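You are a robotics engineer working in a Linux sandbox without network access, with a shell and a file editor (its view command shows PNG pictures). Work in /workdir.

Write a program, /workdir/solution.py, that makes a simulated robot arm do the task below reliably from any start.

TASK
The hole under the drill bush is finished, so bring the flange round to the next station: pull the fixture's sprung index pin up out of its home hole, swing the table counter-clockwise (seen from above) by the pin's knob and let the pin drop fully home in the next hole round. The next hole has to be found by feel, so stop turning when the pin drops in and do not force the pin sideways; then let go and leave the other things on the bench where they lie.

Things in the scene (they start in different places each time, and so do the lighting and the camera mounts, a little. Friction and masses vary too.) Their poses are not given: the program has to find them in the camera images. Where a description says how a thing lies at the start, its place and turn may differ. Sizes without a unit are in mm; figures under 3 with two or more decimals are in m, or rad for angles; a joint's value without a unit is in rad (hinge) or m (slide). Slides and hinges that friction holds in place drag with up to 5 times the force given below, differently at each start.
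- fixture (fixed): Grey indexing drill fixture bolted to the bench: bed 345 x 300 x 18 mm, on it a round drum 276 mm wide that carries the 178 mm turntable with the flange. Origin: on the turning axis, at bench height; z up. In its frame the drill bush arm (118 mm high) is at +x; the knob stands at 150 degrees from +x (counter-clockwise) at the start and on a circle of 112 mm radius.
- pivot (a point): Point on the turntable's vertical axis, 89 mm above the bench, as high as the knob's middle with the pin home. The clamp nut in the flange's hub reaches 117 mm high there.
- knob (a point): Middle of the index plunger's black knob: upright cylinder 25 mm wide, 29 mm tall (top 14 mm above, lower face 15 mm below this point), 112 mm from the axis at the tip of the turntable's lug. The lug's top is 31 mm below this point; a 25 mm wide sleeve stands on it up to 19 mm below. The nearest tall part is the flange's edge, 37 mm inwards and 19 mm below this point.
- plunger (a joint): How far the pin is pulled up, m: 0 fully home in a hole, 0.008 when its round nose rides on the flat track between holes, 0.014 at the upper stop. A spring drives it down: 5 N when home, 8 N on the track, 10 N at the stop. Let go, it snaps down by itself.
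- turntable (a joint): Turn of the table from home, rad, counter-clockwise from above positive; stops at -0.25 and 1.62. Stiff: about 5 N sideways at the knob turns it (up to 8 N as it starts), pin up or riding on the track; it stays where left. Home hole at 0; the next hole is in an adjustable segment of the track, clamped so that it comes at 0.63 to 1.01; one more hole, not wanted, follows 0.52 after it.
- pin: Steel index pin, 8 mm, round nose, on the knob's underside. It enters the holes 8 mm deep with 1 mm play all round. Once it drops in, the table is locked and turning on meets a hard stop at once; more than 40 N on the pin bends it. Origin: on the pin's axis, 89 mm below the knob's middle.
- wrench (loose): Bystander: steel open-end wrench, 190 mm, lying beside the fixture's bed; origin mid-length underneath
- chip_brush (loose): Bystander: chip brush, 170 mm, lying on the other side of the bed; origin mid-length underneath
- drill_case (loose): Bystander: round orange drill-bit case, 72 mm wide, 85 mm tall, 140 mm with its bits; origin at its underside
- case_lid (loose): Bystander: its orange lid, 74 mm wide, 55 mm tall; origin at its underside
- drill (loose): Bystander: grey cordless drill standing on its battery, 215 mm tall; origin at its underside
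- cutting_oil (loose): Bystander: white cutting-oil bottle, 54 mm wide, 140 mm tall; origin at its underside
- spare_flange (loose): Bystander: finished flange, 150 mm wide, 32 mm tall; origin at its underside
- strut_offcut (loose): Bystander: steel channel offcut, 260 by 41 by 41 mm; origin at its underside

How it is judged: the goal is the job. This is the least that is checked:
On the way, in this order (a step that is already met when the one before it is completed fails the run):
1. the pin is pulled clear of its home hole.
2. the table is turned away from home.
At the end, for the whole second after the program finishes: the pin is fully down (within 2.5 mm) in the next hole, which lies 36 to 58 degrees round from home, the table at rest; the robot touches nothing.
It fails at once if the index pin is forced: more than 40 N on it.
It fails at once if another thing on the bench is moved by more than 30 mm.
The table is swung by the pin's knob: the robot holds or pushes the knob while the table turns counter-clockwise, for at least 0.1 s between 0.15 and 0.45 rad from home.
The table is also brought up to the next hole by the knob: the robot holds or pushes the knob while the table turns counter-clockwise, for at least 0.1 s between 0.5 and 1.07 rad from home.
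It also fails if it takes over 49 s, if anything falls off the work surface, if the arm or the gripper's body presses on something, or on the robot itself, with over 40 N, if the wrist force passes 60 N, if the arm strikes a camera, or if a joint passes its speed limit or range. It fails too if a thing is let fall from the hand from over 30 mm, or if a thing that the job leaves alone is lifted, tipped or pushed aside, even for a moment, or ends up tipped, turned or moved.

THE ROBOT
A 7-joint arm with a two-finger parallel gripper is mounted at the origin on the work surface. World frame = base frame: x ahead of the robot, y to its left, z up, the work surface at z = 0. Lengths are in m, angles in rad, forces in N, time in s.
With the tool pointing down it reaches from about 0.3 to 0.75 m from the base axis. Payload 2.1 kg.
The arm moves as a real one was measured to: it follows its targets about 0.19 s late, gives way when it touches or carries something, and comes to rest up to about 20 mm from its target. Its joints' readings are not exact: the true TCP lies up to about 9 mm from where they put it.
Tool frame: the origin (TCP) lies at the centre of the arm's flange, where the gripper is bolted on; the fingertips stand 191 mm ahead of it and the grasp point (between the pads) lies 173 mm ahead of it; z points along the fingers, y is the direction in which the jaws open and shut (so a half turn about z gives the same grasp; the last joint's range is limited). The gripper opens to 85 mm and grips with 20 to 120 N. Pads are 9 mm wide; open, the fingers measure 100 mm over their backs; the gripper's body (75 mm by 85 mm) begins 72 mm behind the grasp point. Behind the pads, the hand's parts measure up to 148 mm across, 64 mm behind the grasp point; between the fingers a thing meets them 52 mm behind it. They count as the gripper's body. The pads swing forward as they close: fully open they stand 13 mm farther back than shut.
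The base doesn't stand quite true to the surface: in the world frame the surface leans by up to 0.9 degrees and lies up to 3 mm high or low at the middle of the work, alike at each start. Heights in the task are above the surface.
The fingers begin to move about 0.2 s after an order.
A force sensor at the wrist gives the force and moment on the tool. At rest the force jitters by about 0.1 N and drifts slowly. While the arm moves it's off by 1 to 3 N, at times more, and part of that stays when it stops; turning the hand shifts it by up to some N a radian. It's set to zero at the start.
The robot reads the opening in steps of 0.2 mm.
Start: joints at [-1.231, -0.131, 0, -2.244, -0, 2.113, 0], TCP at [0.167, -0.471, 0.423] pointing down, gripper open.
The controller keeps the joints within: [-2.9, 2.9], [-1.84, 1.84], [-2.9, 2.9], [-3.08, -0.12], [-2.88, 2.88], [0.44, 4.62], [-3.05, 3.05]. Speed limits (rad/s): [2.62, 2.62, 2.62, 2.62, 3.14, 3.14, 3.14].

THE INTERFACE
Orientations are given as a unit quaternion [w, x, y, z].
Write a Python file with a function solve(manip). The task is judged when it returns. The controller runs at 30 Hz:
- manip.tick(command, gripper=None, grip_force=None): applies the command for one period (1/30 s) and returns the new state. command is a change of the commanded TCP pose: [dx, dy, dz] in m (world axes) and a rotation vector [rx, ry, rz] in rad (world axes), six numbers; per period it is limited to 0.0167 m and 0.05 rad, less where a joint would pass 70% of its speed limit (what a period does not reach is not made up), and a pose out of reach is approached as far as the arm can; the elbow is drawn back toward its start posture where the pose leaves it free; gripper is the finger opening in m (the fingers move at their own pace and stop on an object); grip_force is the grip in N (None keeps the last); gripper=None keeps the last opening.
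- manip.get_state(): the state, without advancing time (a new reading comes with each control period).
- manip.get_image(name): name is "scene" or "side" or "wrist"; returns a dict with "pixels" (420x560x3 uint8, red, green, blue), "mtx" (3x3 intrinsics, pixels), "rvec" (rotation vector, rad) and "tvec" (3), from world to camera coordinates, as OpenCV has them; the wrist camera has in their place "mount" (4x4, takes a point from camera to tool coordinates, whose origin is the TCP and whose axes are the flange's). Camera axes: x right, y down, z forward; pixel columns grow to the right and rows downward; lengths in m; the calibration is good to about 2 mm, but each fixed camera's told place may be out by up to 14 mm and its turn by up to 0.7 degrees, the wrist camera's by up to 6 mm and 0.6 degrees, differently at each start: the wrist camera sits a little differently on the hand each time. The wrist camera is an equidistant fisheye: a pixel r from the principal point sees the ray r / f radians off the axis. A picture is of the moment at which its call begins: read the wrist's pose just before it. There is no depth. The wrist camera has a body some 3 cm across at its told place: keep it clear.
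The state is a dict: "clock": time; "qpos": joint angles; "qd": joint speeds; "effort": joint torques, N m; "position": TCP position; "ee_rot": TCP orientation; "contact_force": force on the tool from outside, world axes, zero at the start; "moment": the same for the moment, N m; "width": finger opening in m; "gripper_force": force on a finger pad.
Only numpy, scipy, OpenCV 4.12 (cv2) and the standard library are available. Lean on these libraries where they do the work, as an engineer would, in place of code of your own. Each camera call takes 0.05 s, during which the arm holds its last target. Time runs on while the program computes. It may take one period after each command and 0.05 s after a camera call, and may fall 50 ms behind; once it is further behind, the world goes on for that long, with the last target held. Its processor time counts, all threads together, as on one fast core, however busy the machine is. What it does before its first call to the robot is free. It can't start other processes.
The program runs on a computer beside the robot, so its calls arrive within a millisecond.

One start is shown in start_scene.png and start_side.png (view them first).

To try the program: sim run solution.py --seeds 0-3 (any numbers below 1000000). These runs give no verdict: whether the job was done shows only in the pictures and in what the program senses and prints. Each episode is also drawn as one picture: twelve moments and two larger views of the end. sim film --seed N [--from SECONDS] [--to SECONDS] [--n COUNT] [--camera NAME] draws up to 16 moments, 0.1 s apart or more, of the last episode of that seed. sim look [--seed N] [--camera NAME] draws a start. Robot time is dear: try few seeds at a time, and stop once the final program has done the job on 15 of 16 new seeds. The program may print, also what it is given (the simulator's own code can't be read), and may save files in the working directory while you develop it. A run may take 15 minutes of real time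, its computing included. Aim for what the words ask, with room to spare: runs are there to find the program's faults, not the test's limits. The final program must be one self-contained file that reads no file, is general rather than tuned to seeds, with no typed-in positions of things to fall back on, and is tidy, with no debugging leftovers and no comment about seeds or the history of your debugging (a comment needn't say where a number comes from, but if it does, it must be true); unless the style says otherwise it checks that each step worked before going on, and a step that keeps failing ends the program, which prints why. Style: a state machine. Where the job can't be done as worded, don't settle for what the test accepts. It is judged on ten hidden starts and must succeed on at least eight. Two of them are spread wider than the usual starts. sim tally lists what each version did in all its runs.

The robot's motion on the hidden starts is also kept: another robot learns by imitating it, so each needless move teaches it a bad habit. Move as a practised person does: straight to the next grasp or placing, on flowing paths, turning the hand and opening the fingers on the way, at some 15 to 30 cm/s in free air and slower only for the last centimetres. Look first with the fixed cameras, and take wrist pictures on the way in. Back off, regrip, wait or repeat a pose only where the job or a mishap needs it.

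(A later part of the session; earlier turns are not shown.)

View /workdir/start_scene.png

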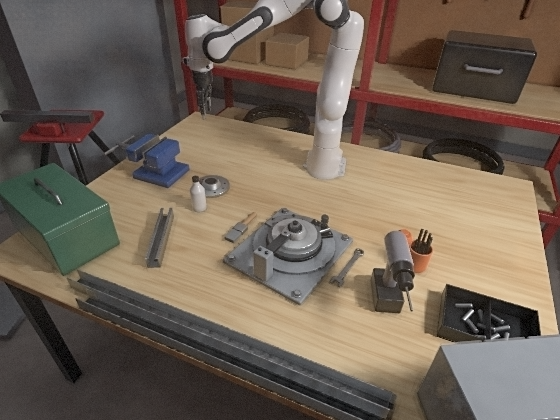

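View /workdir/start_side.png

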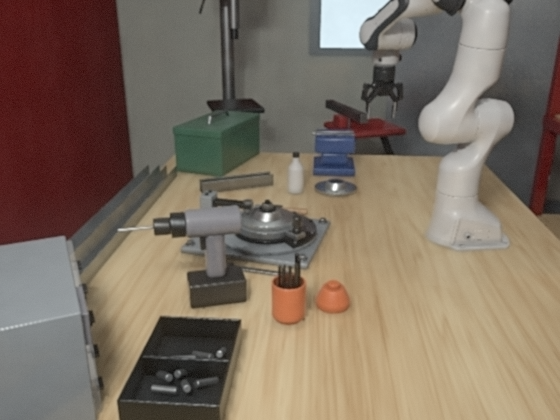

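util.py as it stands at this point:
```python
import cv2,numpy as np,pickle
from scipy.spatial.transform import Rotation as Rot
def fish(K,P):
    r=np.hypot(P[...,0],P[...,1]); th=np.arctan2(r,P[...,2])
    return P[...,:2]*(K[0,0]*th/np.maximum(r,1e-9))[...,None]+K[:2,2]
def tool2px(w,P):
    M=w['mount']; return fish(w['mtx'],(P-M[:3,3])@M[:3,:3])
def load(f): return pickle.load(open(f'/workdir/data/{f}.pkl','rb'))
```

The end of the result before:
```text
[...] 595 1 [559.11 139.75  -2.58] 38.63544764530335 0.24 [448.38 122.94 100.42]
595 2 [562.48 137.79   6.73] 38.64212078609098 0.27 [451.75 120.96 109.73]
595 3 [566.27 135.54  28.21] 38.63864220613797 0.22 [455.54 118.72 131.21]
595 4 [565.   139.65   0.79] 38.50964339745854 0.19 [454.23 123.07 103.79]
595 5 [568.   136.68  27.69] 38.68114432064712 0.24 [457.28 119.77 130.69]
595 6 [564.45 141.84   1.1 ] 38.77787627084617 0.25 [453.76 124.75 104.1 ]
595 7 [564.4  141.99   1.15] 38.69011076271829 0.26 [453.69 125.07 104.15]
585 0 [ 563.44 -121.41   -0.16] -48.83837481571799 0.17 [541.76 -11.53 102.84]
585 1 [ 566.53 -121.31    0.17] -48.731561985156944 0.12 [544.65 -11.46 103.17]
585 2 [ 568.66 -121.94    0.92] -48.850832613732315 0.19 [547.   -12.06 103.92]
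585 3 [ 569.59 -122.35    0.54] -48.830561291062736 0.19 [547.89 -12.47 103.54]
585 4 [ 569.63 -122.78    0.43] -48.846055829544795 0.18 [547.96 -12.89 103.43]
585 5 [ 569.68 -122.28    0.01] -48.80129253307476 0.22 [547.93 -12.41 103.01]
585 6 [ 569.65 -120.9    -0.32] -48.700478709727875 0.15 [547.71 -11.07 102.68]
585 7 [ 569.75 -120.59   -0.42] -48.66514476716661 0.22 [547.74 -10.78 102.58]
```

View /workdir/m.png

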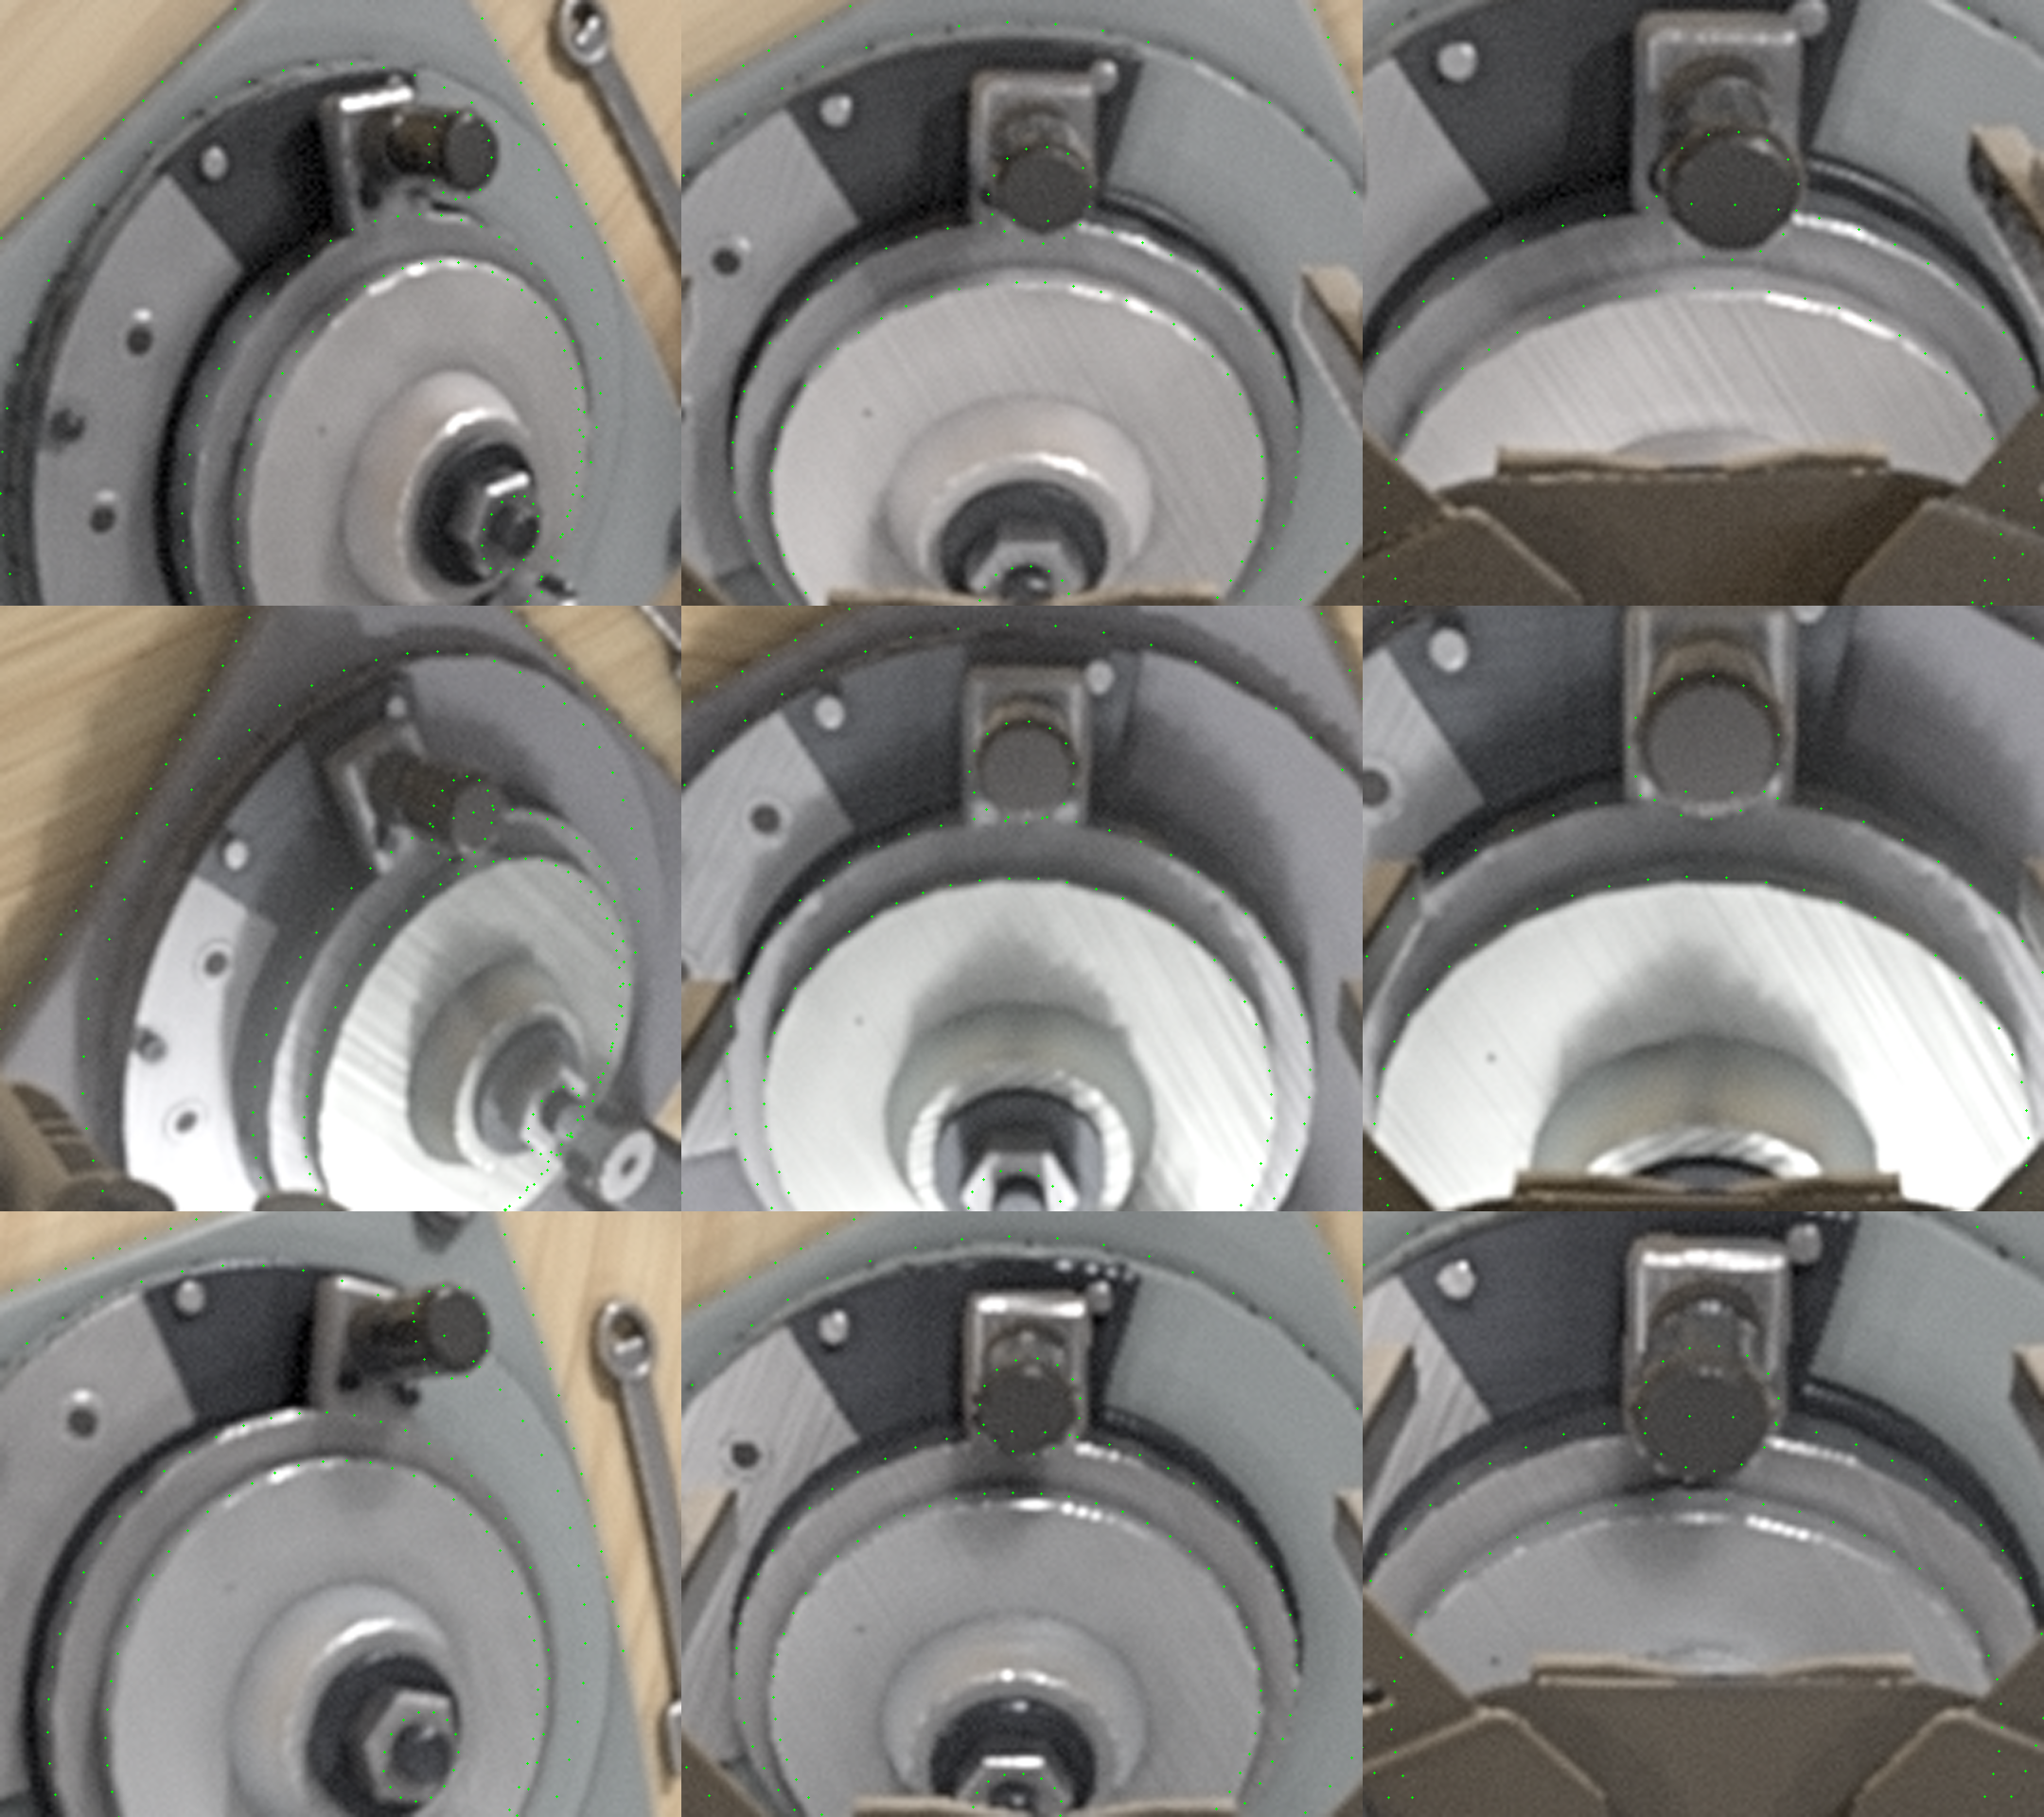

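```bash
cd /workdir; cat > part_vision.py <<'E'
"""Index a drill fixture to its next station by the knob of its sprung pin.

LOOK -> APPROACH -> GRASP -> PULL -> SWING -> FEEL -> SEAT -> RELEASE -> DONE

The fixture is found by fitting its outline to the scene picture and then to wrist
pictures taken on the way in. The next hole is found by feel: the pin rides on the
track until its spring tugs the hand down. Units are m, rad, N and s.
"""
from collections import deque

import cv2
import numpy as np
from scipy.optimize import least_squares
from scipy.spatial.transform import Rotation

cv2.setNumThreads(1)

# The fixture, in its own frame.
BED_BACK, BED_FRONT, BED_SIDE, BED_TOP = -0.150, 0.195, 0.150, 0.018
FLANGE_RADIUS, FLANGE_TOP = 0.0745, 0.070
KNOB_BEARING, KNOB_ORBIT = np.radians(150), 0.112
KNOB_RADIUS, KNOB_MIDDLE, KNOB_TOP = 0.0125, 0.089, 0.103
TRACK_LIFT, FULL_LIFT = 0.008, 0.014
HOLE_FIRST, HOLE_LAST = 0.63, 1.01

# The robot.
PERIOD, LAG = 1 / 30, 0.19
PAD_WIDTH, OPEN_TIP = 0.009, 0.178
PINCH = np.array([0, 0, 0.180])  # held at the knob's middle, the tips clear the sleeve
UP = np.array([0.0, 0.0, 1.0])


class Failure(Exception):
    """A step of the job that cannot be completed."""


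def heading(angle):
    """Horizontal unit vector(s) at the given angle(s) from +x."""
    return np.stack([np.cos(angle), np.sin(angle), np.zeros_like(angle)], axis=-1)


def wrap(angle):
    return (angle + np.pi) % (2 * np.pi) - np.pi


def unit(vectors):
    return vectors / np.linalg.norm(vectors, axis=-1, keepdims=True)


def ease(fraction):
    fraction = np.clip(fraction, 0, 1)
    return fraction * fraction * (3 - 2 * fraction)


def tool_rotation(state):
    return Rotation.from_quat(state["ee_rot"], scalar_first=True)


# ---------------------------------------------------------------- cameras

def fisheye(matrix, mount, points):
    """Wrist picture pixels of points given in the tool frame."""
    rays = (points - mount[:3, 3]) @ mount[:3, :3]
    across = np.maximum(np.hypot(rays[..., 0], rays[..., 1]), 1e-9)
    scale = matrix[0, 0] * np.arctan2(across, rays[..., 2]) / across
    return rays[..., :2] * scale[..., None] + matrix[:2, 2]


class View:
    """A picture, as brightness and as greyness (bare wood 0, grey paint 1)."""

    def __init__(self, image):
        self.matrix = image["mtx"]
        red, green, blue = cv2.split(cv2.GaussianBlur(np.float32(image["pixels"]), (5, 5), 0.8))
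        total = red + green + blue + 30
        warmth = (red - blue) / total
        self.grey = np.clip(1 - warmth / np.percentile(warmth[::8, ::8], 70), 0, 1)
        self.bright = np.log(total)

    def shows(self, points):
        pixels = self.project(points)
        return np.all((pixels > 4) & (pixels < np.array(self.grey.shape[::-1]) - 5), axis=-1)

    @staticmethod
    def sample(channel, pixels):
        return cv2.remap(channel, np.float32(pixels), None, cv2.INTER_LINEAR,
                         borderMode=cv2.BORDER_REPLICATE)


class FixedView(View):
    def __init__(self, image):
        super().__init__(image)
        self.rotation = Rotation.from_rotvec(np.ravel(image["rvec"])).as_matrix()
        self.centre = -self.rotation.T @ np.ravel(image["tvec"])

    def project(self, points):
        rays = (points - self.centre) @ (self.matrix @ self.rotation).T
        return rays[..., :2] / rays[..., 2:]


class WristView(View):
    def __init__(self, image, state, mount):
        super().__init__(image)
        self.mount, self.width = mount, state["width"]
        self.tcp, self.rotation = state["position"], tool_rotation(state).as_matrix()
        self.centre = self.tcp + self.rotation @ mount[:3, 3]

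    def project(self, points):
        return fisheye(self.matrix, self.mount, (points - self.tcp) @ self.rotation)

    def shows(self, points):
        """Also leaves out the sight lines that cross the fingers' plane on the hand."""
        rays = (points - self.centre) @ self.rotation
        reach = (-PAD_WIDTH / 2 - self.mount[0, 3]) / np.maximum(rays[..., 0], 1e-6)
        crossing = self.mount[:3, 3] + rays * reach[..., None]
        beside_pad = np.abs(crossing[..., 1]) - self.width / 2
        hand_end = np.select([beside_pad < -0.006, beside_pad < 0.022], [0.125, 0.195], 0.150)
        return super().shows(points) & (crossing[..., 2] > hand_end)


def match_pad(image, corner, margin, zoom):
    """Correlation of a drawing of one pad's end with the picture, around its told place."""
    shape, fine = (24, 30), 8
    mirror = np.array([1, np.sign(corner[1]), 1])
    told = fisheye(image["mtx"], image["mount"], corner)
    left, top = origin = np.int32(np.round(told)) - (17 if corner[1] > 0 else 6, 5)

    def draw(outline_mm):
        pixels = fisheye(image["mtx"], image["mount"], corner + mirror * outline_mm / 1000)
        canvas = np.zeros((shape[1] * fine, shape[0] * fine), np.float32)
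        cv2.fillConvexPoly(canvas, np.int32((pixels - origin + 0.5) * fine), 1)
        return cv2.resize(canvas, shape, interpolation=cv2.INTER_AREA)

    face = draw([(0, 0, 0), (9, 0, 0), (9, 1, -37), (0, 1, -37)])
    rim = draw([(0, 0, 0), (0, 1.2, 0), (0, 2.2, -37), (0, 1, -37)])
    near = draw([(-2, -2, 2), (-2, 3, 2), (-2, 4, -30), (6, 1, -30), (6, -2, 2)])
    drawing = cv2.GaussianBlur(1 - np.maximum(0.55 * face, 0.9 * rim), (0, 0), 0.7)
    window = image["pixels"][top - margin:top + shape[1] + margin,
                             left - margin:left + shape[0] + margin, 0]
    score = cv2.matchTemplate(np.float32(window), drawing, cv2.TM_CCOEFF_NORMED,
                              mask=np.float32(near > 0.5))
    return cv2.resize(np.nan_to_num(score), None, fx=zoom, fy=zoom, interpolation=cv2.INTER_CUBIC)


def calibrate_mount(image, width):
    """The wrist camera's mount, corrected by where it sees the open pads, or None."""
    margin, zoom = 18, 5
    corners = np.array([(-PAD_WIDTH / 2, side * width / 2, OPEN_TIP) for side in (1, -1)])
    scores = [match_pad(image, corner, margin, zoom) for corner in corners]
    slack = np.ones((8 * zoom + 1, 16 * zoom + 1), np.uint8)  # the two pads shift nearly alike
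    peaks = [cv2.minMaxLoc(own + cv2.dilate(other, slack))[3] for own, other in (scores, scores[::-1])]
    if min(score[peak[::-1]] for score, peak in zip(scores, peaks)) < 0.6:
        return None
    seen = fisheye(image["mtx"], image["mount"], corners) + (np.array(peaks) + 0.5) / zoom - 0.5 - margin

    def moved(change):
        mount = image["mount"].copy()
        mount[:3, 3] += change[:3]
        mount[:3, :3] = Rotation.from_rotvec(change[3:]).as_matrix() @ mount[:3, :3]
        return mount

    def misfit(change):
        miss = fisheye(image["mtx"], moved(change), corners) - seen
        return np.r_[miss.ravel() / 0.7, change[:3] / 0.003, change[3:] / 0.004]

    return moved(least_squares(misfit, np.zeros(6), x_scale=0.003, method="lm").x)


# ---------------------------------------------------------------- finding the fixture
# A fixture pose is [x, y, z, roll, pitch, yaw] of its origin in the world.

def place(pose, points):
    return points @ Rotation.from_euler("xyz", pose[3:]).as_matrix().T + pose[:3]


def knob_point(height):
    return KNOB_ORBIT * heading(KNOB_BEARING) + height * UP


def search_bed(view, low, high, yaws):
    """For each yaw, (score, pose) of the best grey rectangle with its axis within low..high."""
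    cell, half = 0.005, 56
    xs, ys = (np.arange(a - half * cell, b + half * cell, cell) for a, b in zip(low, high))
    plane = np.stack(np.broadcast_arrays(xs[:, None], ys, BED_TOP), axis=-1)
    grey = np.float32((view.sample(view.grey, view.project(plane)) - 0.5) * view.shows(plane))
    dx, dy = np.mgrid[-half:half + 1, -half:half + 1] * cell
    found = []
    for yaw in yaws:
        along, across = dx * np.cos(yaw) + dy * np.sin(yaw), dy * np.cos(yaw) - dx * np.sin(yaw)
        outside = np.maximum.reduce([along - BED_FRONT, BED_BACK - along, np.abs(across) - BED_SIDE])
        bed = (outside < 0) * np.where(outside > -0.02, 5, 1)
        wood = (outside > 0) & (outside < 0.02)
        pattern = np.float32(bed / bed.sum() - wood / wood.sum())
        _, score, _, (j, i) = cv2.minMaxLoc(cv2.matchTemplate(grey, pattern, cv2.TM_CCORR))
        found.append((score, np.array([xs[i + half], ys[j + half], 0, 0, 0, yaw])))
    return found


def shading_score(view, pose):
    """How much brighter the flange is than the knob and the bush arm, were they at this pose."""
    flange = 0.06 * heading(np.linspace(0.6, 2 * np.pi - 0.6, 16)) + FLANGE_TOP * UP
    knob = np.linspace(knob_point(0.06), knob_point(0.10), 8)
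    arm = np.linspace((0.08, 0, 0.115), (0.13, 0, 0.115), 8)
    light, dark = (view.sample(view.bright, view.project(place(pose, points))[None]).mean()
                   for points in (flange, np.r_[knob, arm]))
    return light - dark


def find_fixture(view):
    """Rough pose from a fixed camera, or None. The shading tells the bed's two ends apart."""
    found = search_bed(view, (0.25, -0.45), (0.85, 0.45), np.radians(np.arange(-180, 180, 4)))
    best = max(score for score, _ in found)
    if best < 0.4:
        return None
    rivals = [(score + 0.2 * shading_score(view, pose), pose) for score, pose in found if score > 0.9 * best]
    return max(rivals, key=lambda rival: rival[0])[1]


def fixture_edges(view, pose):
    """Edges to look for: (points, horizontal normals, picture that falls along the normal)."""
    eye = Rotation.from_euler("xyz", pose[3:]).inv().apply(view.centre - pose[:3])
    corners = np.array([(BED_FRONT, BED_SIDE, 0), (BED_BACK, BED_SIDE, 0),
                        (BED_BACK, -BED_SIDE, 0), (BED_FRONT, -BED_SIDE, 0)])
    edges = []
    for start, end in zip(corners, np.roll(corners, -1, axis=0)):
        normal = unit(np.cross(end - start, UP))
        height = 0.0 if (eye - start) @ normal > 0 else BED_TOP
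        points = start + np.linspace(0.04, 0.96, 30)[:, None] * (end - start) + height * UP
        edges.append((points, np.tile(normal, (len(points), 1)), view.grey))
    ring = heading(np.linspace(0.6, 2 * np.pi - 0.6, 60))
    edges.append((FLANGE_RADIUS * ring + FLANGE_TOP * UP, ring, view.bright))
    ring = heading(np.linspace(0, 2 * np.pi, 40, endpoint=False))
    ring = ring[ring @ unit((eye - knob_point(0)) * (1, 1, 0)) < 0.2]
    edges.append((KNOB_RADIUS * ring + knob_point(KNOB_TOP), ring, -view.bright))
    return edges


def trace_edge(view, pose, edge, reach):
    """Model points in view, the pixels at which their edge is found, and its normals there."""
    points, normals, channel = edge
    shown = view.shows(place(pose, points))
    points, normals = points[shown], normals[shown]
    if not len(points):
        return points, np.empty((0, 2)), np.empty((0, 2))
    pixels, out, along = view.project(place(pose, np.stack(
        [points, points + 1e-4 * normals, points + 1e-4 * np.cross(UP, normals)])))
    across = unit(along - pixels)[:, ::-1] * (1, -1)
    across *= np.sign(np.sum(across * (out - pixels), axis=1, keepdims=True))
    steps = np.arange(-reach - 1, reach + 1.1, 0.25)
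    profile = view.sample(channel, pixels[:, None] + steps[:, None] * across[:, None])
    fall = profile[:, :-8] - profile[:, 8:]
    clear = fall.max(axis=1) > 0.06
    found = pixels + steps[4:-4][fall.argmax(axis=1), None] * across
    return points[clear], found[clear], across[clear]


def fit_fixture(view, guess):
    """Pose that lays the fixture's edges on a wrist picture, or None if they do not match."""
    expected = np.r_[guess[:3], 0, 0, guess[5]]
    spread = np.array([0.02, 0.02, 0.004, 0.004, 0.004, 0.05])
    pose = guess
    for reach, edge_count in ((9, 4), (4, 5), (2, 6)):
        traced = [trace_edge(view, pose, edge, reach) for edge in fixture_edges(view, pose)[:edge_count]]
        points, found, across = (np.concatenate(part) for part in zip(*traced))
        if len(points) < 25:
            return None

        def misfit(trial):
            miss = np.sum((view.project(place(trial, points)) - found) * across, axis=1)
            return np.r_[np.arcsinh(miss / 0.5), (trial - expected) / spread]

        result = least_squares(misfit, pose, x_scale=spread, method="lm", xtol=1e-4, ftol=1e-3)
        pose = result.x
    return pose if np.sum(np.abs(result.fun[:-6]) < 1.2) > 55 else None
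E
cat > tv.py <<'E'
from part_vision import *
from util import load
import time
np.set_printoptions(precision=2,suppress=True,linewidth=200)
for i in range(12):
    d=load(f'start_{i}');t=time.process_time();v=FixedView(d['scene']);p=find_fixture(v);t=time.process_time()-t
    f=search_bed(v,(0.25, -0.45), (0.85, 0.45),p[5]+np.arange(4)*np.pi/2)
    print(i,p[:2]*1e3,np.degrees(p[5]).round(),round(t,3),[(round(s,2),round(float(shading_score(v,q)),2)) for s,q in f])
ims=[]
for f in (555,595,585):
    d=load(f'p1_{f}');t=time.process_time();M=calibrate_mount(d['pics'][0][1],.0854);print(time.process_time()-t,M[:3,3]*1e3)
    p0=find_fixture(FixedView(d['scene']))
    for i,(s,w) in enumerate(d['pics'][1:10]):
        t=time.process_time()
        v=WristView(w,s,M)
        if i<5:
            sc,p=max(search_bed(v,p0[:2]-.05,p0[:2]+.05,p0[5]+np.radians([-3,0,3])),key=lambda q:q[0])
        t1=time.process_time()-t
        p=fit_fixture(v,p);t=time.process_time()-t
        print(f,i,round(sc,2),p[:3]*1e3,np.degrees(p[3:]),place(p,knob_point(.089))*1e3,round(t1,3),round(t,3))
        if i in (0,4,7):
            im=cv2.resize(w['pixels'][60:400,60:560,::-1],None,fx=1.4,fy=1.4,interpolation=cv2.INTER_CUBIC)
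            for e in fixture_edges(v,p):
                P,F,A=trace_edge(v,p,e,2)
                for u in (v.project(place(p,P))-[60,60]+.5)*1.4-.5: cv2.circle(im,tuple(u.round().astype(int)),1,(0,255,0),-1)
            ims.append(im)
cv2.imwrite('m.png',np.vstack([np.hstack(ims[i:i+3]) for i in (0,3,6)]))
E
OMP_NUM_THREADS=1 OPENBLAS_NUM_THREADS=1 python3 tv.py
```

View /workdir/m.png

```text
0 [535.  35.] 0.0 0.137 [(0.73, 0.61), (0.51, -0.4), (0.7, -0.07), (0.49, -0.16)]
1 [580. 145.] 36.0 0.125 [(0.62, 0.58), (0.4, -0.06), (0.62, -0.12), (0.4, -0.12)]
2 [570. -95.] -48.0 0.135 [(0.71, 0.57), (0.46, -0.34), (0.71, -0.09), (0.46, -0.16)]
3 [595. -35.] -12.0 0.117 [(0.7, 0.71), (0.45, -0.5), (0.71, -0.2), (0.45, -0.16)]
4 [665.   0.] -20.0 0.106 [(0.59, 0.62), (0.43, -0.35), (0.59, -0.17), (0.43, 0.14)]
5 [605.  -5.] 0.0 0.116 [(0.77, 0.76), (0.49, -0.45), (0.72, -0.11), (0.46, -0.17)]
6 [595.  40.] 0.0 0.127 [(0.76, 0.7), (0.47, -0.34), (0.74, -0.08), (0.44, -0.26)]
7 [645.  70.] 4.0 0.114 [(0.72, 0.68), (0.48, -0.17), (0.72, -0.09), (0.48, -0.04)]
8 [650. 140.] 8.0 0.132 [(0.7, 0.62), (0.45, -0.21), (0.71, -0.05), (0.45, -0.04)]
9 [595.  35.] 28.0 0.133 [(0.75, 0.88), (0.42, -0.12), (0.75, 0.19), (0.42, -0.13)]
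10 [600. -35.] -20.0 0.131 [(0.7, 0.46), (0.47, -0.33), (0.7, -0.17), (0.46, -0.16)]
11 [605.  40.] -36.0 0.132 [(0.71, 0.72), (0.44, -0.27), (0.71, -0.25), (0.44, -0.29)]
0.011321718000000036 [-73.85   2.86  21.66]
555 0 0.5 [551.29  31.8   -5.75] [-0.07 -0.22 -0.56] [454.5   88.85  82.8 ] 0.013 0.032
555 1 0.5 [553.54  31.04  -0.66] [-0.63 -1.15 -0.7 ] [455.49  89.22  85.75] 0.013 0.034
555 2 0.42 [555.45  31.26  -0.88] [-0.02 -1.06 -0.72] [457.53  88.53  86.29] 0.011 0.031
555 3 0.38 [556.3   31.95  -2.35] [-0.28 -0.98 -0.7 ] [458.5   89.59  84.7 ] 0.012 0.032
555 4 0.37 [556.41  31.72  -2.04] [-0.36 -0.88 -0.73] [458.8   89.54  85.11] 0.015 0.035
555 5 0.37 [556.29  32.22  -1.04] [-0.3  -0.92 -0.68] [458.56  89.85  86.1 ] 0.006 0.031
555 6 0.37 [556.88  34.32  -0.13] [-0.2  -0.77 -0.6 ] [459.29  91.66  87.35] 0.004 0.027
555 7 0.37 [556.89  34.58   0.11] [-0.15 -0.75 -0.59] [459.32  91.81  87.68] 0.004 0.022
555 8 0.37 [557.03  34.61   0.25] [-0.19 -0.71 -0.59] [459.53  91.92  87.85] 0.006 0.023
0.008817536000000015 [-72.71  -2.62  22.26]
595 0 0.34 [564.18 150.62 -12.87] [-0.44 -0.64 38.2 ] [452.14 134.57  74.62] 0.012 0.032
595 1 0.38 [563.89 144.5   -6.07] [-0.35  0.06 38.53] [452.87 128.37  82.69] 0.012 0.033
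595 2 0.38 [564.48 140.86  -0.63] [-0.34 -0.28 38.46] [453.03 124.53  87.56] 0.012 0.032
595 3 0.41 [564.92 139.95   2.17] [-0.57 -0.61 38.47] [452.87 123.57  89.58] 0.012 0.031
595 4 0.42 [565.34 139.85   1.82] [-0.64 -0.47 38.42] [453.37 123.77  89.39] 0.012 0.03
595 5 0.42 [565.17 140.15   1.95] [-0.59 -0.46 38.44] [453.27 123.98  89.59] 0.003 0.023
595 6 0.42 [564.58 141.77   1.61] [-0.31  0.   38.66] [453.55 125.29  90.31] 0.003 0.022
595 7 0.42 [564.45 141.98   1.73] [-0.37  0.1  38.66] [453.49 125.66  90.54] 0.003 0.021
595 8 0.42 [564.51 142.     1.45] [-0.22  0.05 38.62] [453.62 125.52  90.32] 0.005 0.024
0.009151370000000103 [-74.91   2.05  19.06]
585 0 0.67 [ 563.77 -121.44    0.53] [ -0.03  -0.52 -48.9 ] [541.72 -10.89  88.61] 0.012 0.033
585 1 0.58 [ 566.88 -122.31    1.82] [  0.08  -0.92 -48.9 ] [544.31 -11.41  89.33] 0.012 0.034
585 2 0.46 [ 569.63 -123.24    1.13] [  0.16  -1.06 -48.91] [546.82 -12.26  88.48] 0.012 0.033
585 3 0.39 [ 570.55 -123.94    2.34] [  0.27  -1.2  -48.83] [547.32 -12.95  89.54] 0.012 0.033
585 4 0.38 [ 570.5  -124.25    1.77] [  0.24  -1.03 -48.76] [547.34 -13.45  89.25] 0.012 0.034
585 5 0.38 [ 570.49 -123.91    1.01] [  0.22  -1.   -48.78] [547.42 -13.12  88.51] 0.003 0.022
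585 6 0.38 [ 570.46 -122.74    2.04] [  0.34  -0.65 -48.74] [547.53 -12.48  90.26] 0.004 0.022
585 7 0.38 [ 570.37 -122.44    2.53] [  0.42  -0.57 -48.71] [547.38 -12.36  90.96] 0.005 0.022
585 8 0.38 [ 570.38 -122.3     2.35] [  0.39  -0.61 -48.71] [547.36 -12.16  90.69] 0.005 0.024
```

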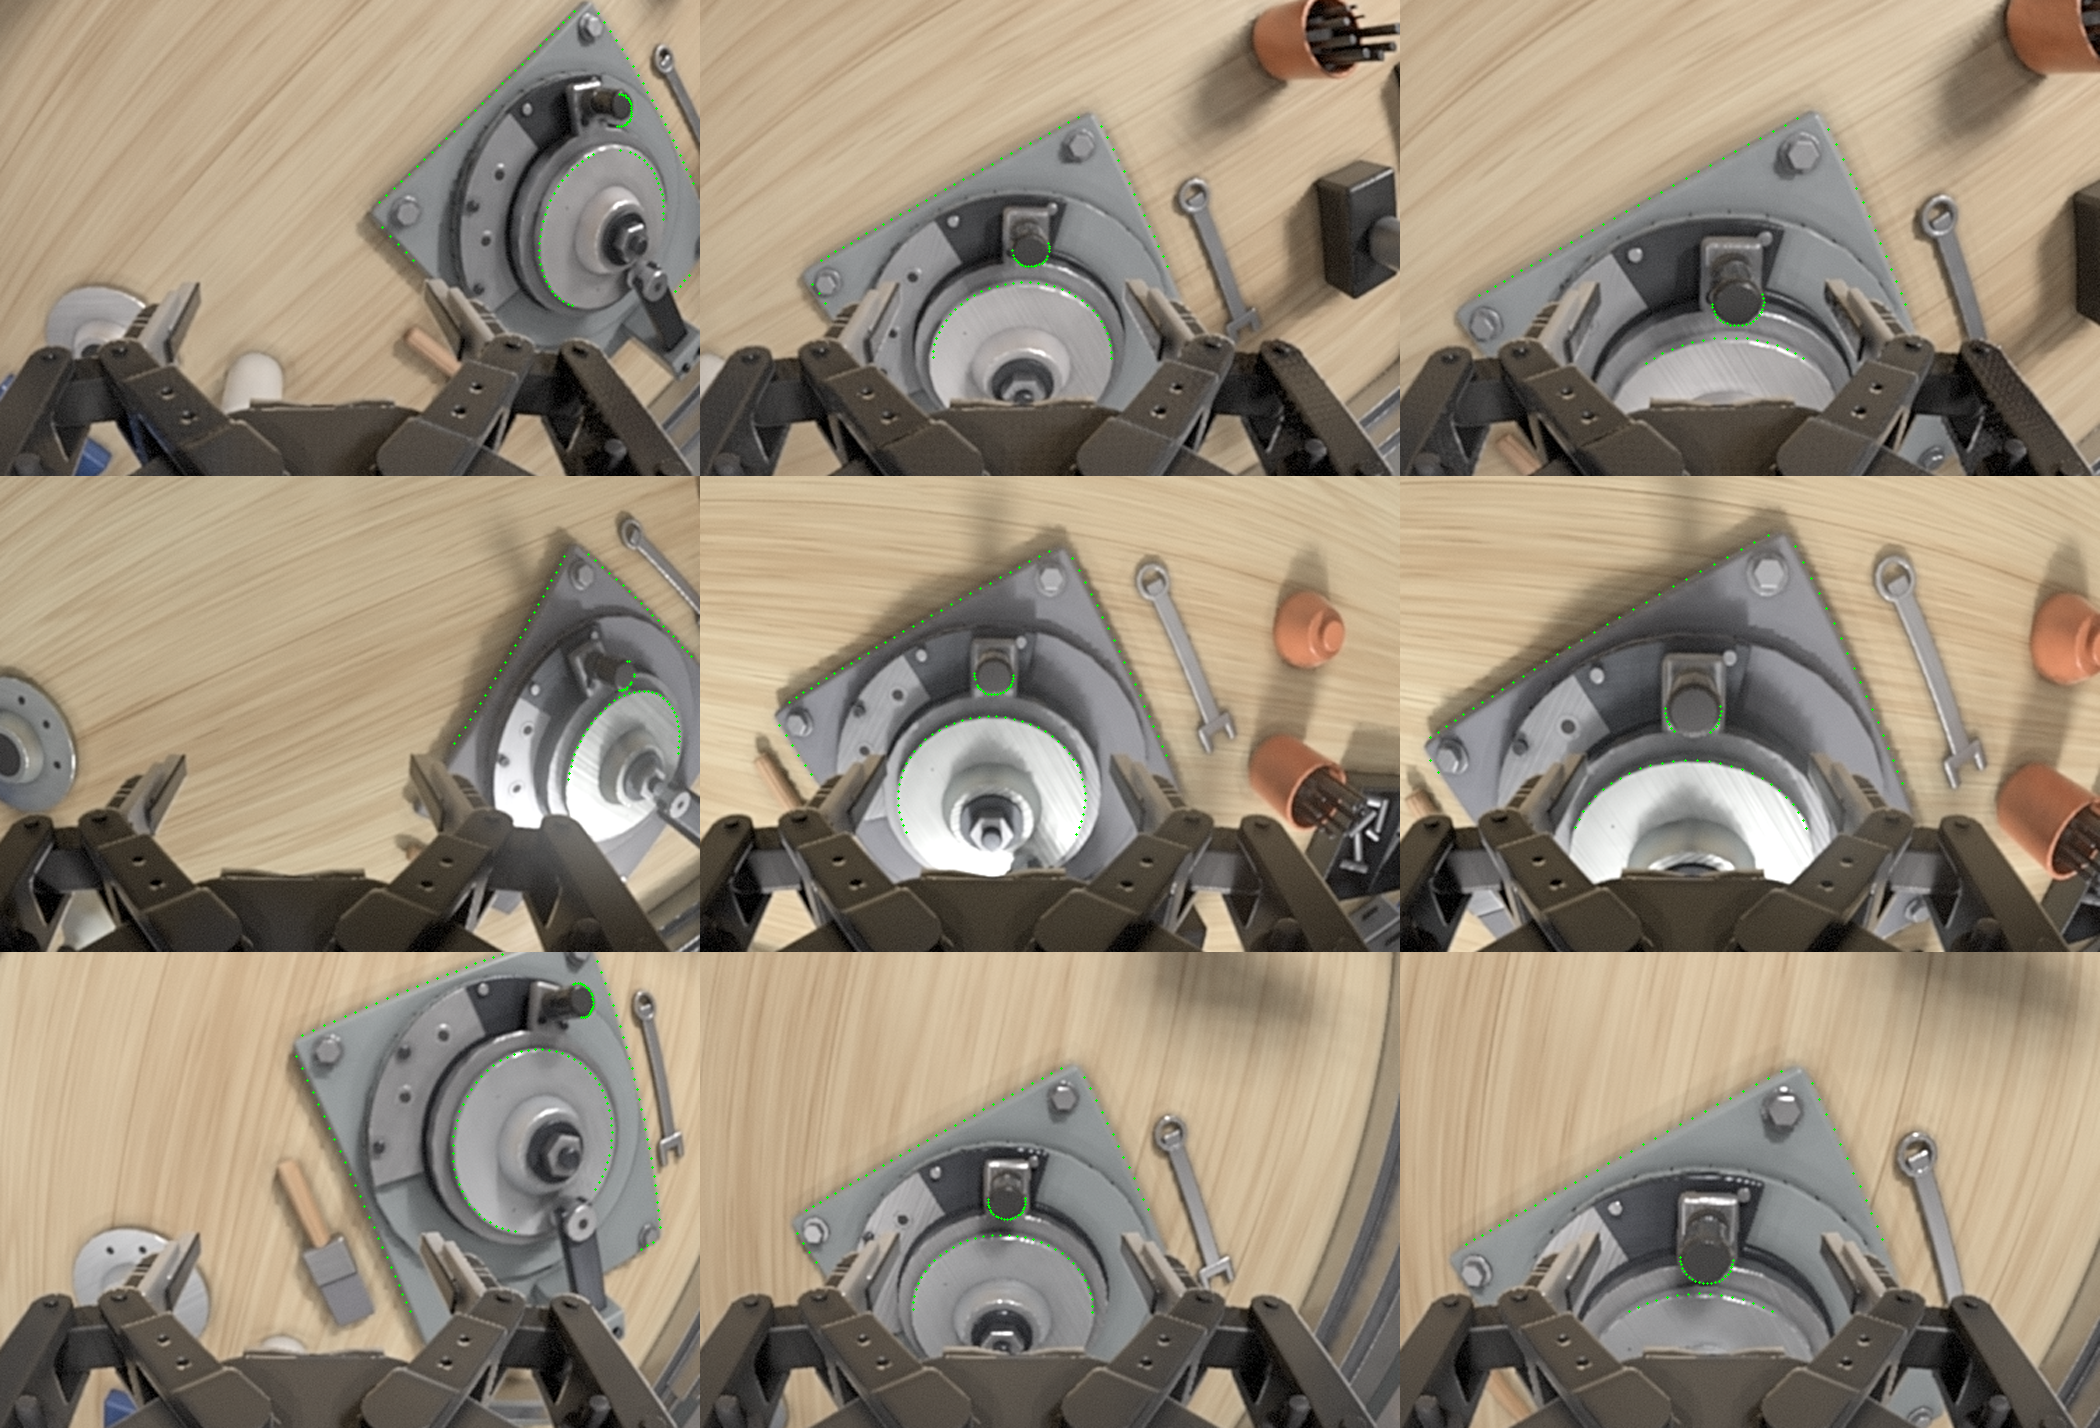

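```bash
cd /workdir; python3 - <<'E'
s=open('part_vision.py').read()
s=s.replace('''    eye = Rotation.from_euler("xyz", pose[3:]).inv().apply(view.centre - pose[:3])
    corners = np.array([(BED_FRONT, BED_SIDE, 0), (BED_BACK, BED_SIDE, 0),
                        (BED_BACK, -BED_SIDE, 0), (BED_FRONT, -BED_SIDE, 0)])
''','''    corners = np.array([(BED_FRONT, BED_SIDE, BED_TOP), (BED_BACK, BED_SIDE, BED_TOP),
                        (BED_BACK, -BED_SIDE, BED_TOP), (BED_FRONT, -BED_SIDE, BED_TOP)])
''')
s=s.replace('''        height = 0.0 if (eye - start) @ normal > 0 else BED_TOP
        points = start + np.linspace(0.04, 0.96, 30)[:, None] * (end - start) + height * UP
''','''        points = start + np.linspace(0.04, 0.96, 30)[:, None] * (end - start)
''')
s=s.replace('''    ring = heading(np.linspace(0, 2 * np.pi, 40, endpoint=False))
    ring = ring[ring @ unit((eye - knob_point(0)) * (1, 1, 0)) < 0.2]
''','''    sight = place(pose, knob_point(KNOB_TOP)) - view.centre
    ring = heading(np.arctan2(sight[1], sight[0]) - pose[5] + np.linspace(-1.8, 1.8, 22))
''')
open('part_vision.py','w').write(s)
E
OMP_NUM_THREADS=1 OPENBLAS_NUM_THREADS=1 python3 tv.py | tail -30
cat > part_motion.py <<'E'


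# ---------------------------------------------------------------- the arm

class Arm:
    """Steers the pinch point of a hand that points down, and trims away the arm's sag."""

    def __init__(self, manip):
        self.manip = manip
        self.read(manip.get_state())
        self.dt = PERIOD
        self.sent_tcp, self.sent_rotation = self.state["position"].copy(), self.rotation
        self.trim, self.twist_trim = np.zeros(3), np.zeros(3)
        self.aims = deque([(self.clock, self.pinch, self.rotation)], maxlen=round(LAG / PERIOD) + 1)
        self.forces = deque([self.state["contact_force"]], maxlen=3)
        self.force_zero = np.zeros(3)

    def read(self, state):
        self.state, self.clock, self.width = state, state["clock"], state["width"]
        self.rotation = tool_rotation(state)
        self.pinch = state["position"] + self.rotation.apply(PINCH)

    @property
    def yaw(self):
        x_axis = self.rotation.apply([1, 0, 0])
        return np.arctan2(x_axis[1], x_axis[0])

    @property
    def force(self):
        return np.mean(self.forces, axis=0) - self.force_zero

    def zero_force(self):
        self.force_zero = np.mean(self.forces, axis=0)

    def step(self, point, yaw, gain=0.0, twist_gain=0.0, width=None, grip=None):
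        """One period towards a pose. The gains (1/s) say how fast the tracking error is trimmed."""
        rotation = Rotation.from_euler("xz", [np.pi, yaw])
        self.aims.append((self.clock, point, rotation))
        _, due_point, due_rotation = min(self.aims, key=lambda aim: abs(aim[0] + LAG - self.clock))
        self.trim = np.clip(self.trim + gain * PERIOD * (due_point - self.pinch), -0.03, 0.03)
        twist = (due_rotation * self.rotation.inv()).as_rotvec()
        self.twist_trim = np.clip(self.twist_trim + twist_gain * PERIOD * twist, -0.06, 0.06)

        rotation = Rotation.from_rotvec(self.twist_trim) * rotation
        shift = point + self.trim - rotation.apply(PINCH) - self.sent_tcp
        turn = (rotation * self.sent_rotation.inv()).as_rotvec()
        shift *= 0.016 / max(0.016, np.linalg.norm(shift))
        turn *= 0.045 / max(0.045, np.linalg.norm(turn))
        self.sent_tcp = self.sent_tcp + shift
        self.sent_rotation = Rotation.from_rotvec(turn) * self.sent_rotation

        before = self.clock
        self.read(self.manip.tick(np.r_[shift, turn], gripper=width, grip_force=grip))
        self.dt = min(self.clock - before, 1.5 * PERIOD)
        self.forces.append(self.state["contact_force"])


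# ---------------------------------------------------------------- the job

CRUISE_SPEED = 0.29
READY_WIDTH, GRIP_FORCE = 0.050, 80.0


class Job:
    """The state machine: each state is a method that returns the next one."""

    def __init__(self, manip):
        self.manip, self.arm = manip, Arm(manip)

    def run(self):
        state = self.look
        while state:
            print(f"{self.arm.clock:5.2f} s  {state.__name__}")
            state = state()

    def look(self):
        self.fixture = find_fixture(FixedView(self.manip.get_image("scene")))
        if self.fixture is None:
            raise Failure("the fixture is not to be seen in the scene picture")
        self.mount = calibrate_mount(self.manip.get_image("wrist"), self.arm.width)
        if self.mount is None:
            raise Failure("the pads are not to be seen in the wrist picture")
        self.sightings = 0
        return self.approach

    def grasp_pose(self):
        """Knob's middle, and the yaw at which the jaws shut along its path, the camera outside."""
        return place(self.fixture, knob_point(KNOB_MIDDLE)), wrap(self.fixture[5] + KNOB_BEARING + np.pi)

    def sight_fixture(self):
        state = self.manip.get_state()
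        view = WristView(self.manip.get_image("wrist"), state, self.mount)
        guess = self.fixture
        if not self.sightings:
            found = search_bed(view, guess[:2] - 0.05, guess[:2] + 0.05, guess[5] + np.radians([-3, 0, 3]))
            guess = max(found, key=lambda candidate: candidate[0])[1]
        pose = fit_fixture(view, guess)
        if pose is not None:
            self.fixture, self.sightings = pose, self.sightings + 1
        print("   sight", pose is not None, np.round(self.grasp_pose()[0] * 1e3, 1), np.round(self.arm.pinch * 1e3, 1))

    def approach(self):
        arm = self.arm
        start, start_yaw = arm.pinch, arm.yaw
        knob, yaw = self.grasp_pose()
        ramp = 0.7
        travel_time = np.linalg.norm((knob - start)[:2]) / CRUISE_SPEED + ramp
        sink_from, sink_time = travel_time - 0.9, 2.0
        picture_heights = [0.150, 0.095, 0.035]
        t = 0.0
        while t < sink_from + sink_time:
            t += arm.dt
            new_knob, new_yaw = self.grasp_pose()
            knob, yaw = knob + 0.25 * (new_knob - knob), yaw + 0.25 * wrap(new_yaw - yaw)
            along = (ramp_distance(t, ramp) - ramp_distance(t - travel_time + ramp, ramp)) / (travel_time - ramp)
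            down = ease((t - sink_from) / sink_time)
            point = start + np.array([along, along, down]) * (knob - start)
            gain = 3.0 * ease((t - travel_time + 0.5) / 0.5)
            arm.step(point, start_yaw + along * (yaw - start_yaw), gain, gain,
                     width=None if picture_heights else READY_WIDTH)
            if picture_heights and arm.pinch[2] - knob[2] < picture_heights[0]:
                picture_heights.pop(0)
                self.sight_fixture()
                if not picture_heights and self.sightings < 2:
                    raise Failure("the wrist camera cannot make out the fixture")
        return self.grasp

    def grasp(self):
        arm = self.arm
        knob, yaw = self.grasp_pose()
        deadline = arm.clock + 2.0
        while np.linalg.norm(knob - arm.pinch) > 0.002:
            if arm.clock > deadline:
                raise Failure("the hand does not come to the knob")
            arm.step(knob, yaw, 3.0, 3.0)
        t0 = arm.clock
        while arm.clock < t0 + 0.15:
            arm.step(knob, yaw, 3.0, 3.0, width=0.0, grip=GRIP_FORCE)
        arm.zero_force()
        while arm.clock < t0 + 0.7:
            arm.step(knob, yaw)
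        self.manip.get_image("wrist")
        self.bearing = yaw + np.pi
        self.home_z = arm.pinch[2]
        self.pivot = arm.pinch - KNOB_ORBIT * heading(self.bearing)
        arm.trim += knob - arm.pinch
        self.aim_turn, self.aim_lift, self.aim_radius = 0.0, 0.0, KNOB_ORBIT
        return self.pull

    @property
    def turn(self):
        dx, dy, _ = self.arm.pinch - self.pivot
        return wrap(np.arctan2(dy, dx) - self.bearing)

    @property
    def lift(self):
        return self.arm.pinch[2] - self.home_z

    def steer(self, **kw):
        arm = self.arm
        outward = heading(self.bearing + self.turn)
        self.aim_radius += 0.0008 * PERIOD * (arm.force @ outward)
        lead = (self.aim_turn - self.turn) * KNOB_ORBIT
        point = self.pivot + self.aim_radius * outward + lead * np.cross(UP, outward) + self.aim_lift * UP
        arm.step(point, self.bearing + self.aim_turn - np.pi, **kw)
        print("T %.2f aim %.3f turn %.3f aimz %.1f z %.1f aimr %.1f r %.1f Fr %.1f Ft %.1f Fz %.1f w %.1f" % (arm.clock, self.aim_turn, self.turn, self.aim_lift * 1e3, self.lift * 1e3, self.aim_radius * 1e3, np.linalg.norm((arm.pinch - self.pivot)[:2]) * 1e3, arm.force @ outward, arm.force @ np.cross(UP, outward), arm.force[2], arm.width * 1e3), np.round((arm.rotation * Rotation.from_euler("xz", [np.pi, self.bearing + self.turn - np.pi]).inv()).as_rotvec() * 1e3))

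    def pull(self):
        arm = self.arm
        while self.lift < 0.0105 and arm.force[2] > -16 and self.aim_lift < 0.05:
            self.aim_lift += 0.025 * arm.dt
            self.steer()
        return self.swing

    def swing(self):
        arm = self.arm
        while self.turn < 0.5 and np.linalg.norm(arm.force) < 45:
            self.aim_turn += 0.4 * arm.dt
            if self.turn > 0.2:
                self.aim_lift += 0.003 * arm.dt * (arm.force[2] - 2)
            self.steer()
        return self.feel

    def feel(self):
        arm = self.arm
        top = self.lift
        while self.turn < 1.1 and np.linalg.norm(arm.force) < 35 and self.lift > top - 0.003:
            self.aim_turn += 0.15 * arm.dt
            self.aim_lift += 0.003 * arm.dt * (arm.force[2] - 2)
            self.steer()
        return self.seat

    def seat(self):
        arm = self.arm
        self.aim_turn -= 0.15 * LAG
        for _ in range(45):
            self.aim_lift += 0.003 * arm.dt * (arm.force[2] - 4)
            self.steer()
        return self.release

    def release(self):
        arm = self.arm
        self.manip.get_image("wrist")
        for _ in range(20):
            self.steer(width=READY_WIDTH)
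        for _ in range(30):
            self.aim_lift += 0.002
            self.steer()
        self.manip.get_image("wrist")


def ramp_distance(t, ramp):
    """Way gone by time t at a speed that rises smoothly to 1 within the ramp time."""
    u = np.clip(t / ramp, 0, 1)
    return ramp * u ** 3 * (1 - u / 2) + max(t - ramp, 0)


def solve(manip):
    try:
        Job(manip).run()
    except Failure as failure:
        print(f"Stopped: {failure}.")
E
cat > part_dev.py <<'E'

_solve=solve
def solve(manip):
    import pickle,time,io,contextlib,os
    log=[];pics=[]
    class P:
        def tick(s,c,gripper=None,grip_force=None):
            st=manip.tick(c,gripper=gripper,grip_force=grip_force);log.append((st,np.array(c),gripper));return st
        def get_state(s): return manip.get_state()
        def get_image(s,n):
            st=manip.get_state();im=manip.get_image(n);pics.append((n,st,im));return im
    buf=io.StringIO()
    try:
        with contextlib.redirect_stdout(buf): _solve(P())
    finally:
        p=P();p.get_image('wrist');p.get_image('side');p.get_image('scene')
        name='r_%d'%(time.time()*1000%1e9)
        c=pics[0][2]['tvec']; name='r_%05d'%(abs(c[0])*1e8%1e5)
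        pickle.dump(dict(log=log,pics=pics,out=buf.getvalue()),open(f'/workdir/data/{name}.pkl','wb'))
        open(f'/workdir/data/{name}.txt','w').write(buf.getvalue())
        print(name);print(''.join(l for l in buf.getvalue().splitlines(True) if not l.startswith('T ')))
E
cat part_vision.py part_motion.py part_dev.py > dev.py; sim run dev.py --seeds 0
```

```text
0 [535.  35.] 0.0 0.146 [(0.73, 0.61), (0.51, -0.4), (0.7, -0.07), (0.49, -0.16)]
1 [580. 145.] 36.0 0.142 [(0.62, 0.58), (0.4, -0.06), (0.62, -0.12), (0.4, -0.12)]
2 [570. -95.] -48.0 0.142 [(0.71, 0.57), (0.46, -0.34), (0.71, -0.09), (0.46, -0.16)]
3 [595. -35.] -12.0 0.137 [(0.7, 0.71), (0.45, -0.5), (0.71, -0.2), (0.45, -0.16)]
4 [665.   0.] -20.0 0.14 [(0.59, 0.62), (0.43, -0.35), (0.59, -0.17), (0.43, 0.14)]
5 [605.  -5.] 0.0 0.142 [(0.77, 0.76), (0.49, -0.45), (0.72, -0.11), (0.46, -0.17)]
6 [595.  40.] 0.0 0.141 [(0.76, 0.7), (0.47, -0.34), (0.74, -0.08), (0.44, -0.26)]
7 [645.  70.] 4.0 0.141 [(0.72, 0.68), (0.48, -0.17), (0.72, -0.09), (0.48, -0.04)]
8 [650. 140.] 8.0 0.141 [(0.7, 0.62), (0.45, -0.21), (0.71, -0.05), (0.45, -0.04)]
9 [595.  35.] 28.0 0.14 [(0.75, 0.88), (0.42, -0.12), (0.75, 0.19), (0.42, -0.13)]
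10 [600. -35.] -20.0 0.138 [(0.7, 0.46), (0.47, -0.33), (0.7, -0.17), (0.46, -0.16)]
11 [605.  40.] -36.0 0.137 [(0.71, 0.72), (0.44, -0.27), (0.71, -0.25), (0.44, -0.29)]
0.011147934999999887 [-73.85   2.86  21.66]
555 0 0.5 [545.04  30.7   -1.82] [-0.85 -0.11 -0.84] [448.72  89.43  86.15] 0.014 0.033
555 1 0.5 [549.14  31.24  -0.08] [-0.83 -0.44 -0.76] [452.24  89.81  87.35] 0.014 0.032
555 2 0.42 [552.01  30.86   1.71] [-0.54 -0.51 -0.83] [455.06  89.12  89.3 ] 0.011 0.027
555 3 0.38 [553.72  31.43  -0.  ] [-0.66 -0.35 -0.76] [456.96  89.74  87.75] 0.011 0.03
555 4 0.37 [554.14  31.41   1.08] [-0.61 -0.46 -0.65] [457.09  89.45  88.71] 0.011 0.031
555 5 0.37 [554.38  31.85   1.15] [-0.34 -0.64 -0.67] [457.07  89.52  88.73] 0.004 0.024
555 6 0.37 [554.45  33.96   1.84] [-0.36 -0.4  -0.54] [457.39  91.44  89.81] 0.004 0.02
555 7 0.37 [554.52  34.19   1.99] [-0.14 -0.53 -0.58] [457.29  91.39  89.95] 0.006 0.021
555 8 0.37 [554.45  34.02   2.45] [-0.2  -0.42 -0.6 ] [457.4   91.35  90.53] 0.005 0.021
0.008014731999999913 [-72.71  -2.62  22.26]
seed 0: ran (15.92 s)
  peaks (forces smoothed over 0.04 s; joint_speed as a share of its limit): {'wrist_N': 13.91, 'joint_speed': 0.21}
  printed:
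    r_37098
     0.00 s  look
     0.00 s  approach
       sight False [438.  91.  89.] [ 168.  -468.   238.7]
       sight True [457.5  90.5  87.9] [435.3  90.7 183.1]
       sight True [457.3  91.9  90.1] [458.9  90.3 119.9]
     4.15 s  grasp
     5.82 s  pull
     7.17 s  swing
     8.80 s  feel
    11.20 s  seat
    12.70 s  release
seed 0 drawn, picture: /workdir/pics/film_16_0.png
1 run
Traceback (most recent call last):
  File "/workdir/tv.py", line 20, in <module>
    print(f,i,round(sc,2),p[:3]*1e3,np.degrees(p[3:]),place(p,knob_point(.089))*1e3,round(t1,3),round(t,3))
                          ~^^^^
TypeError: 'NoneType' object is not subscriptable
```

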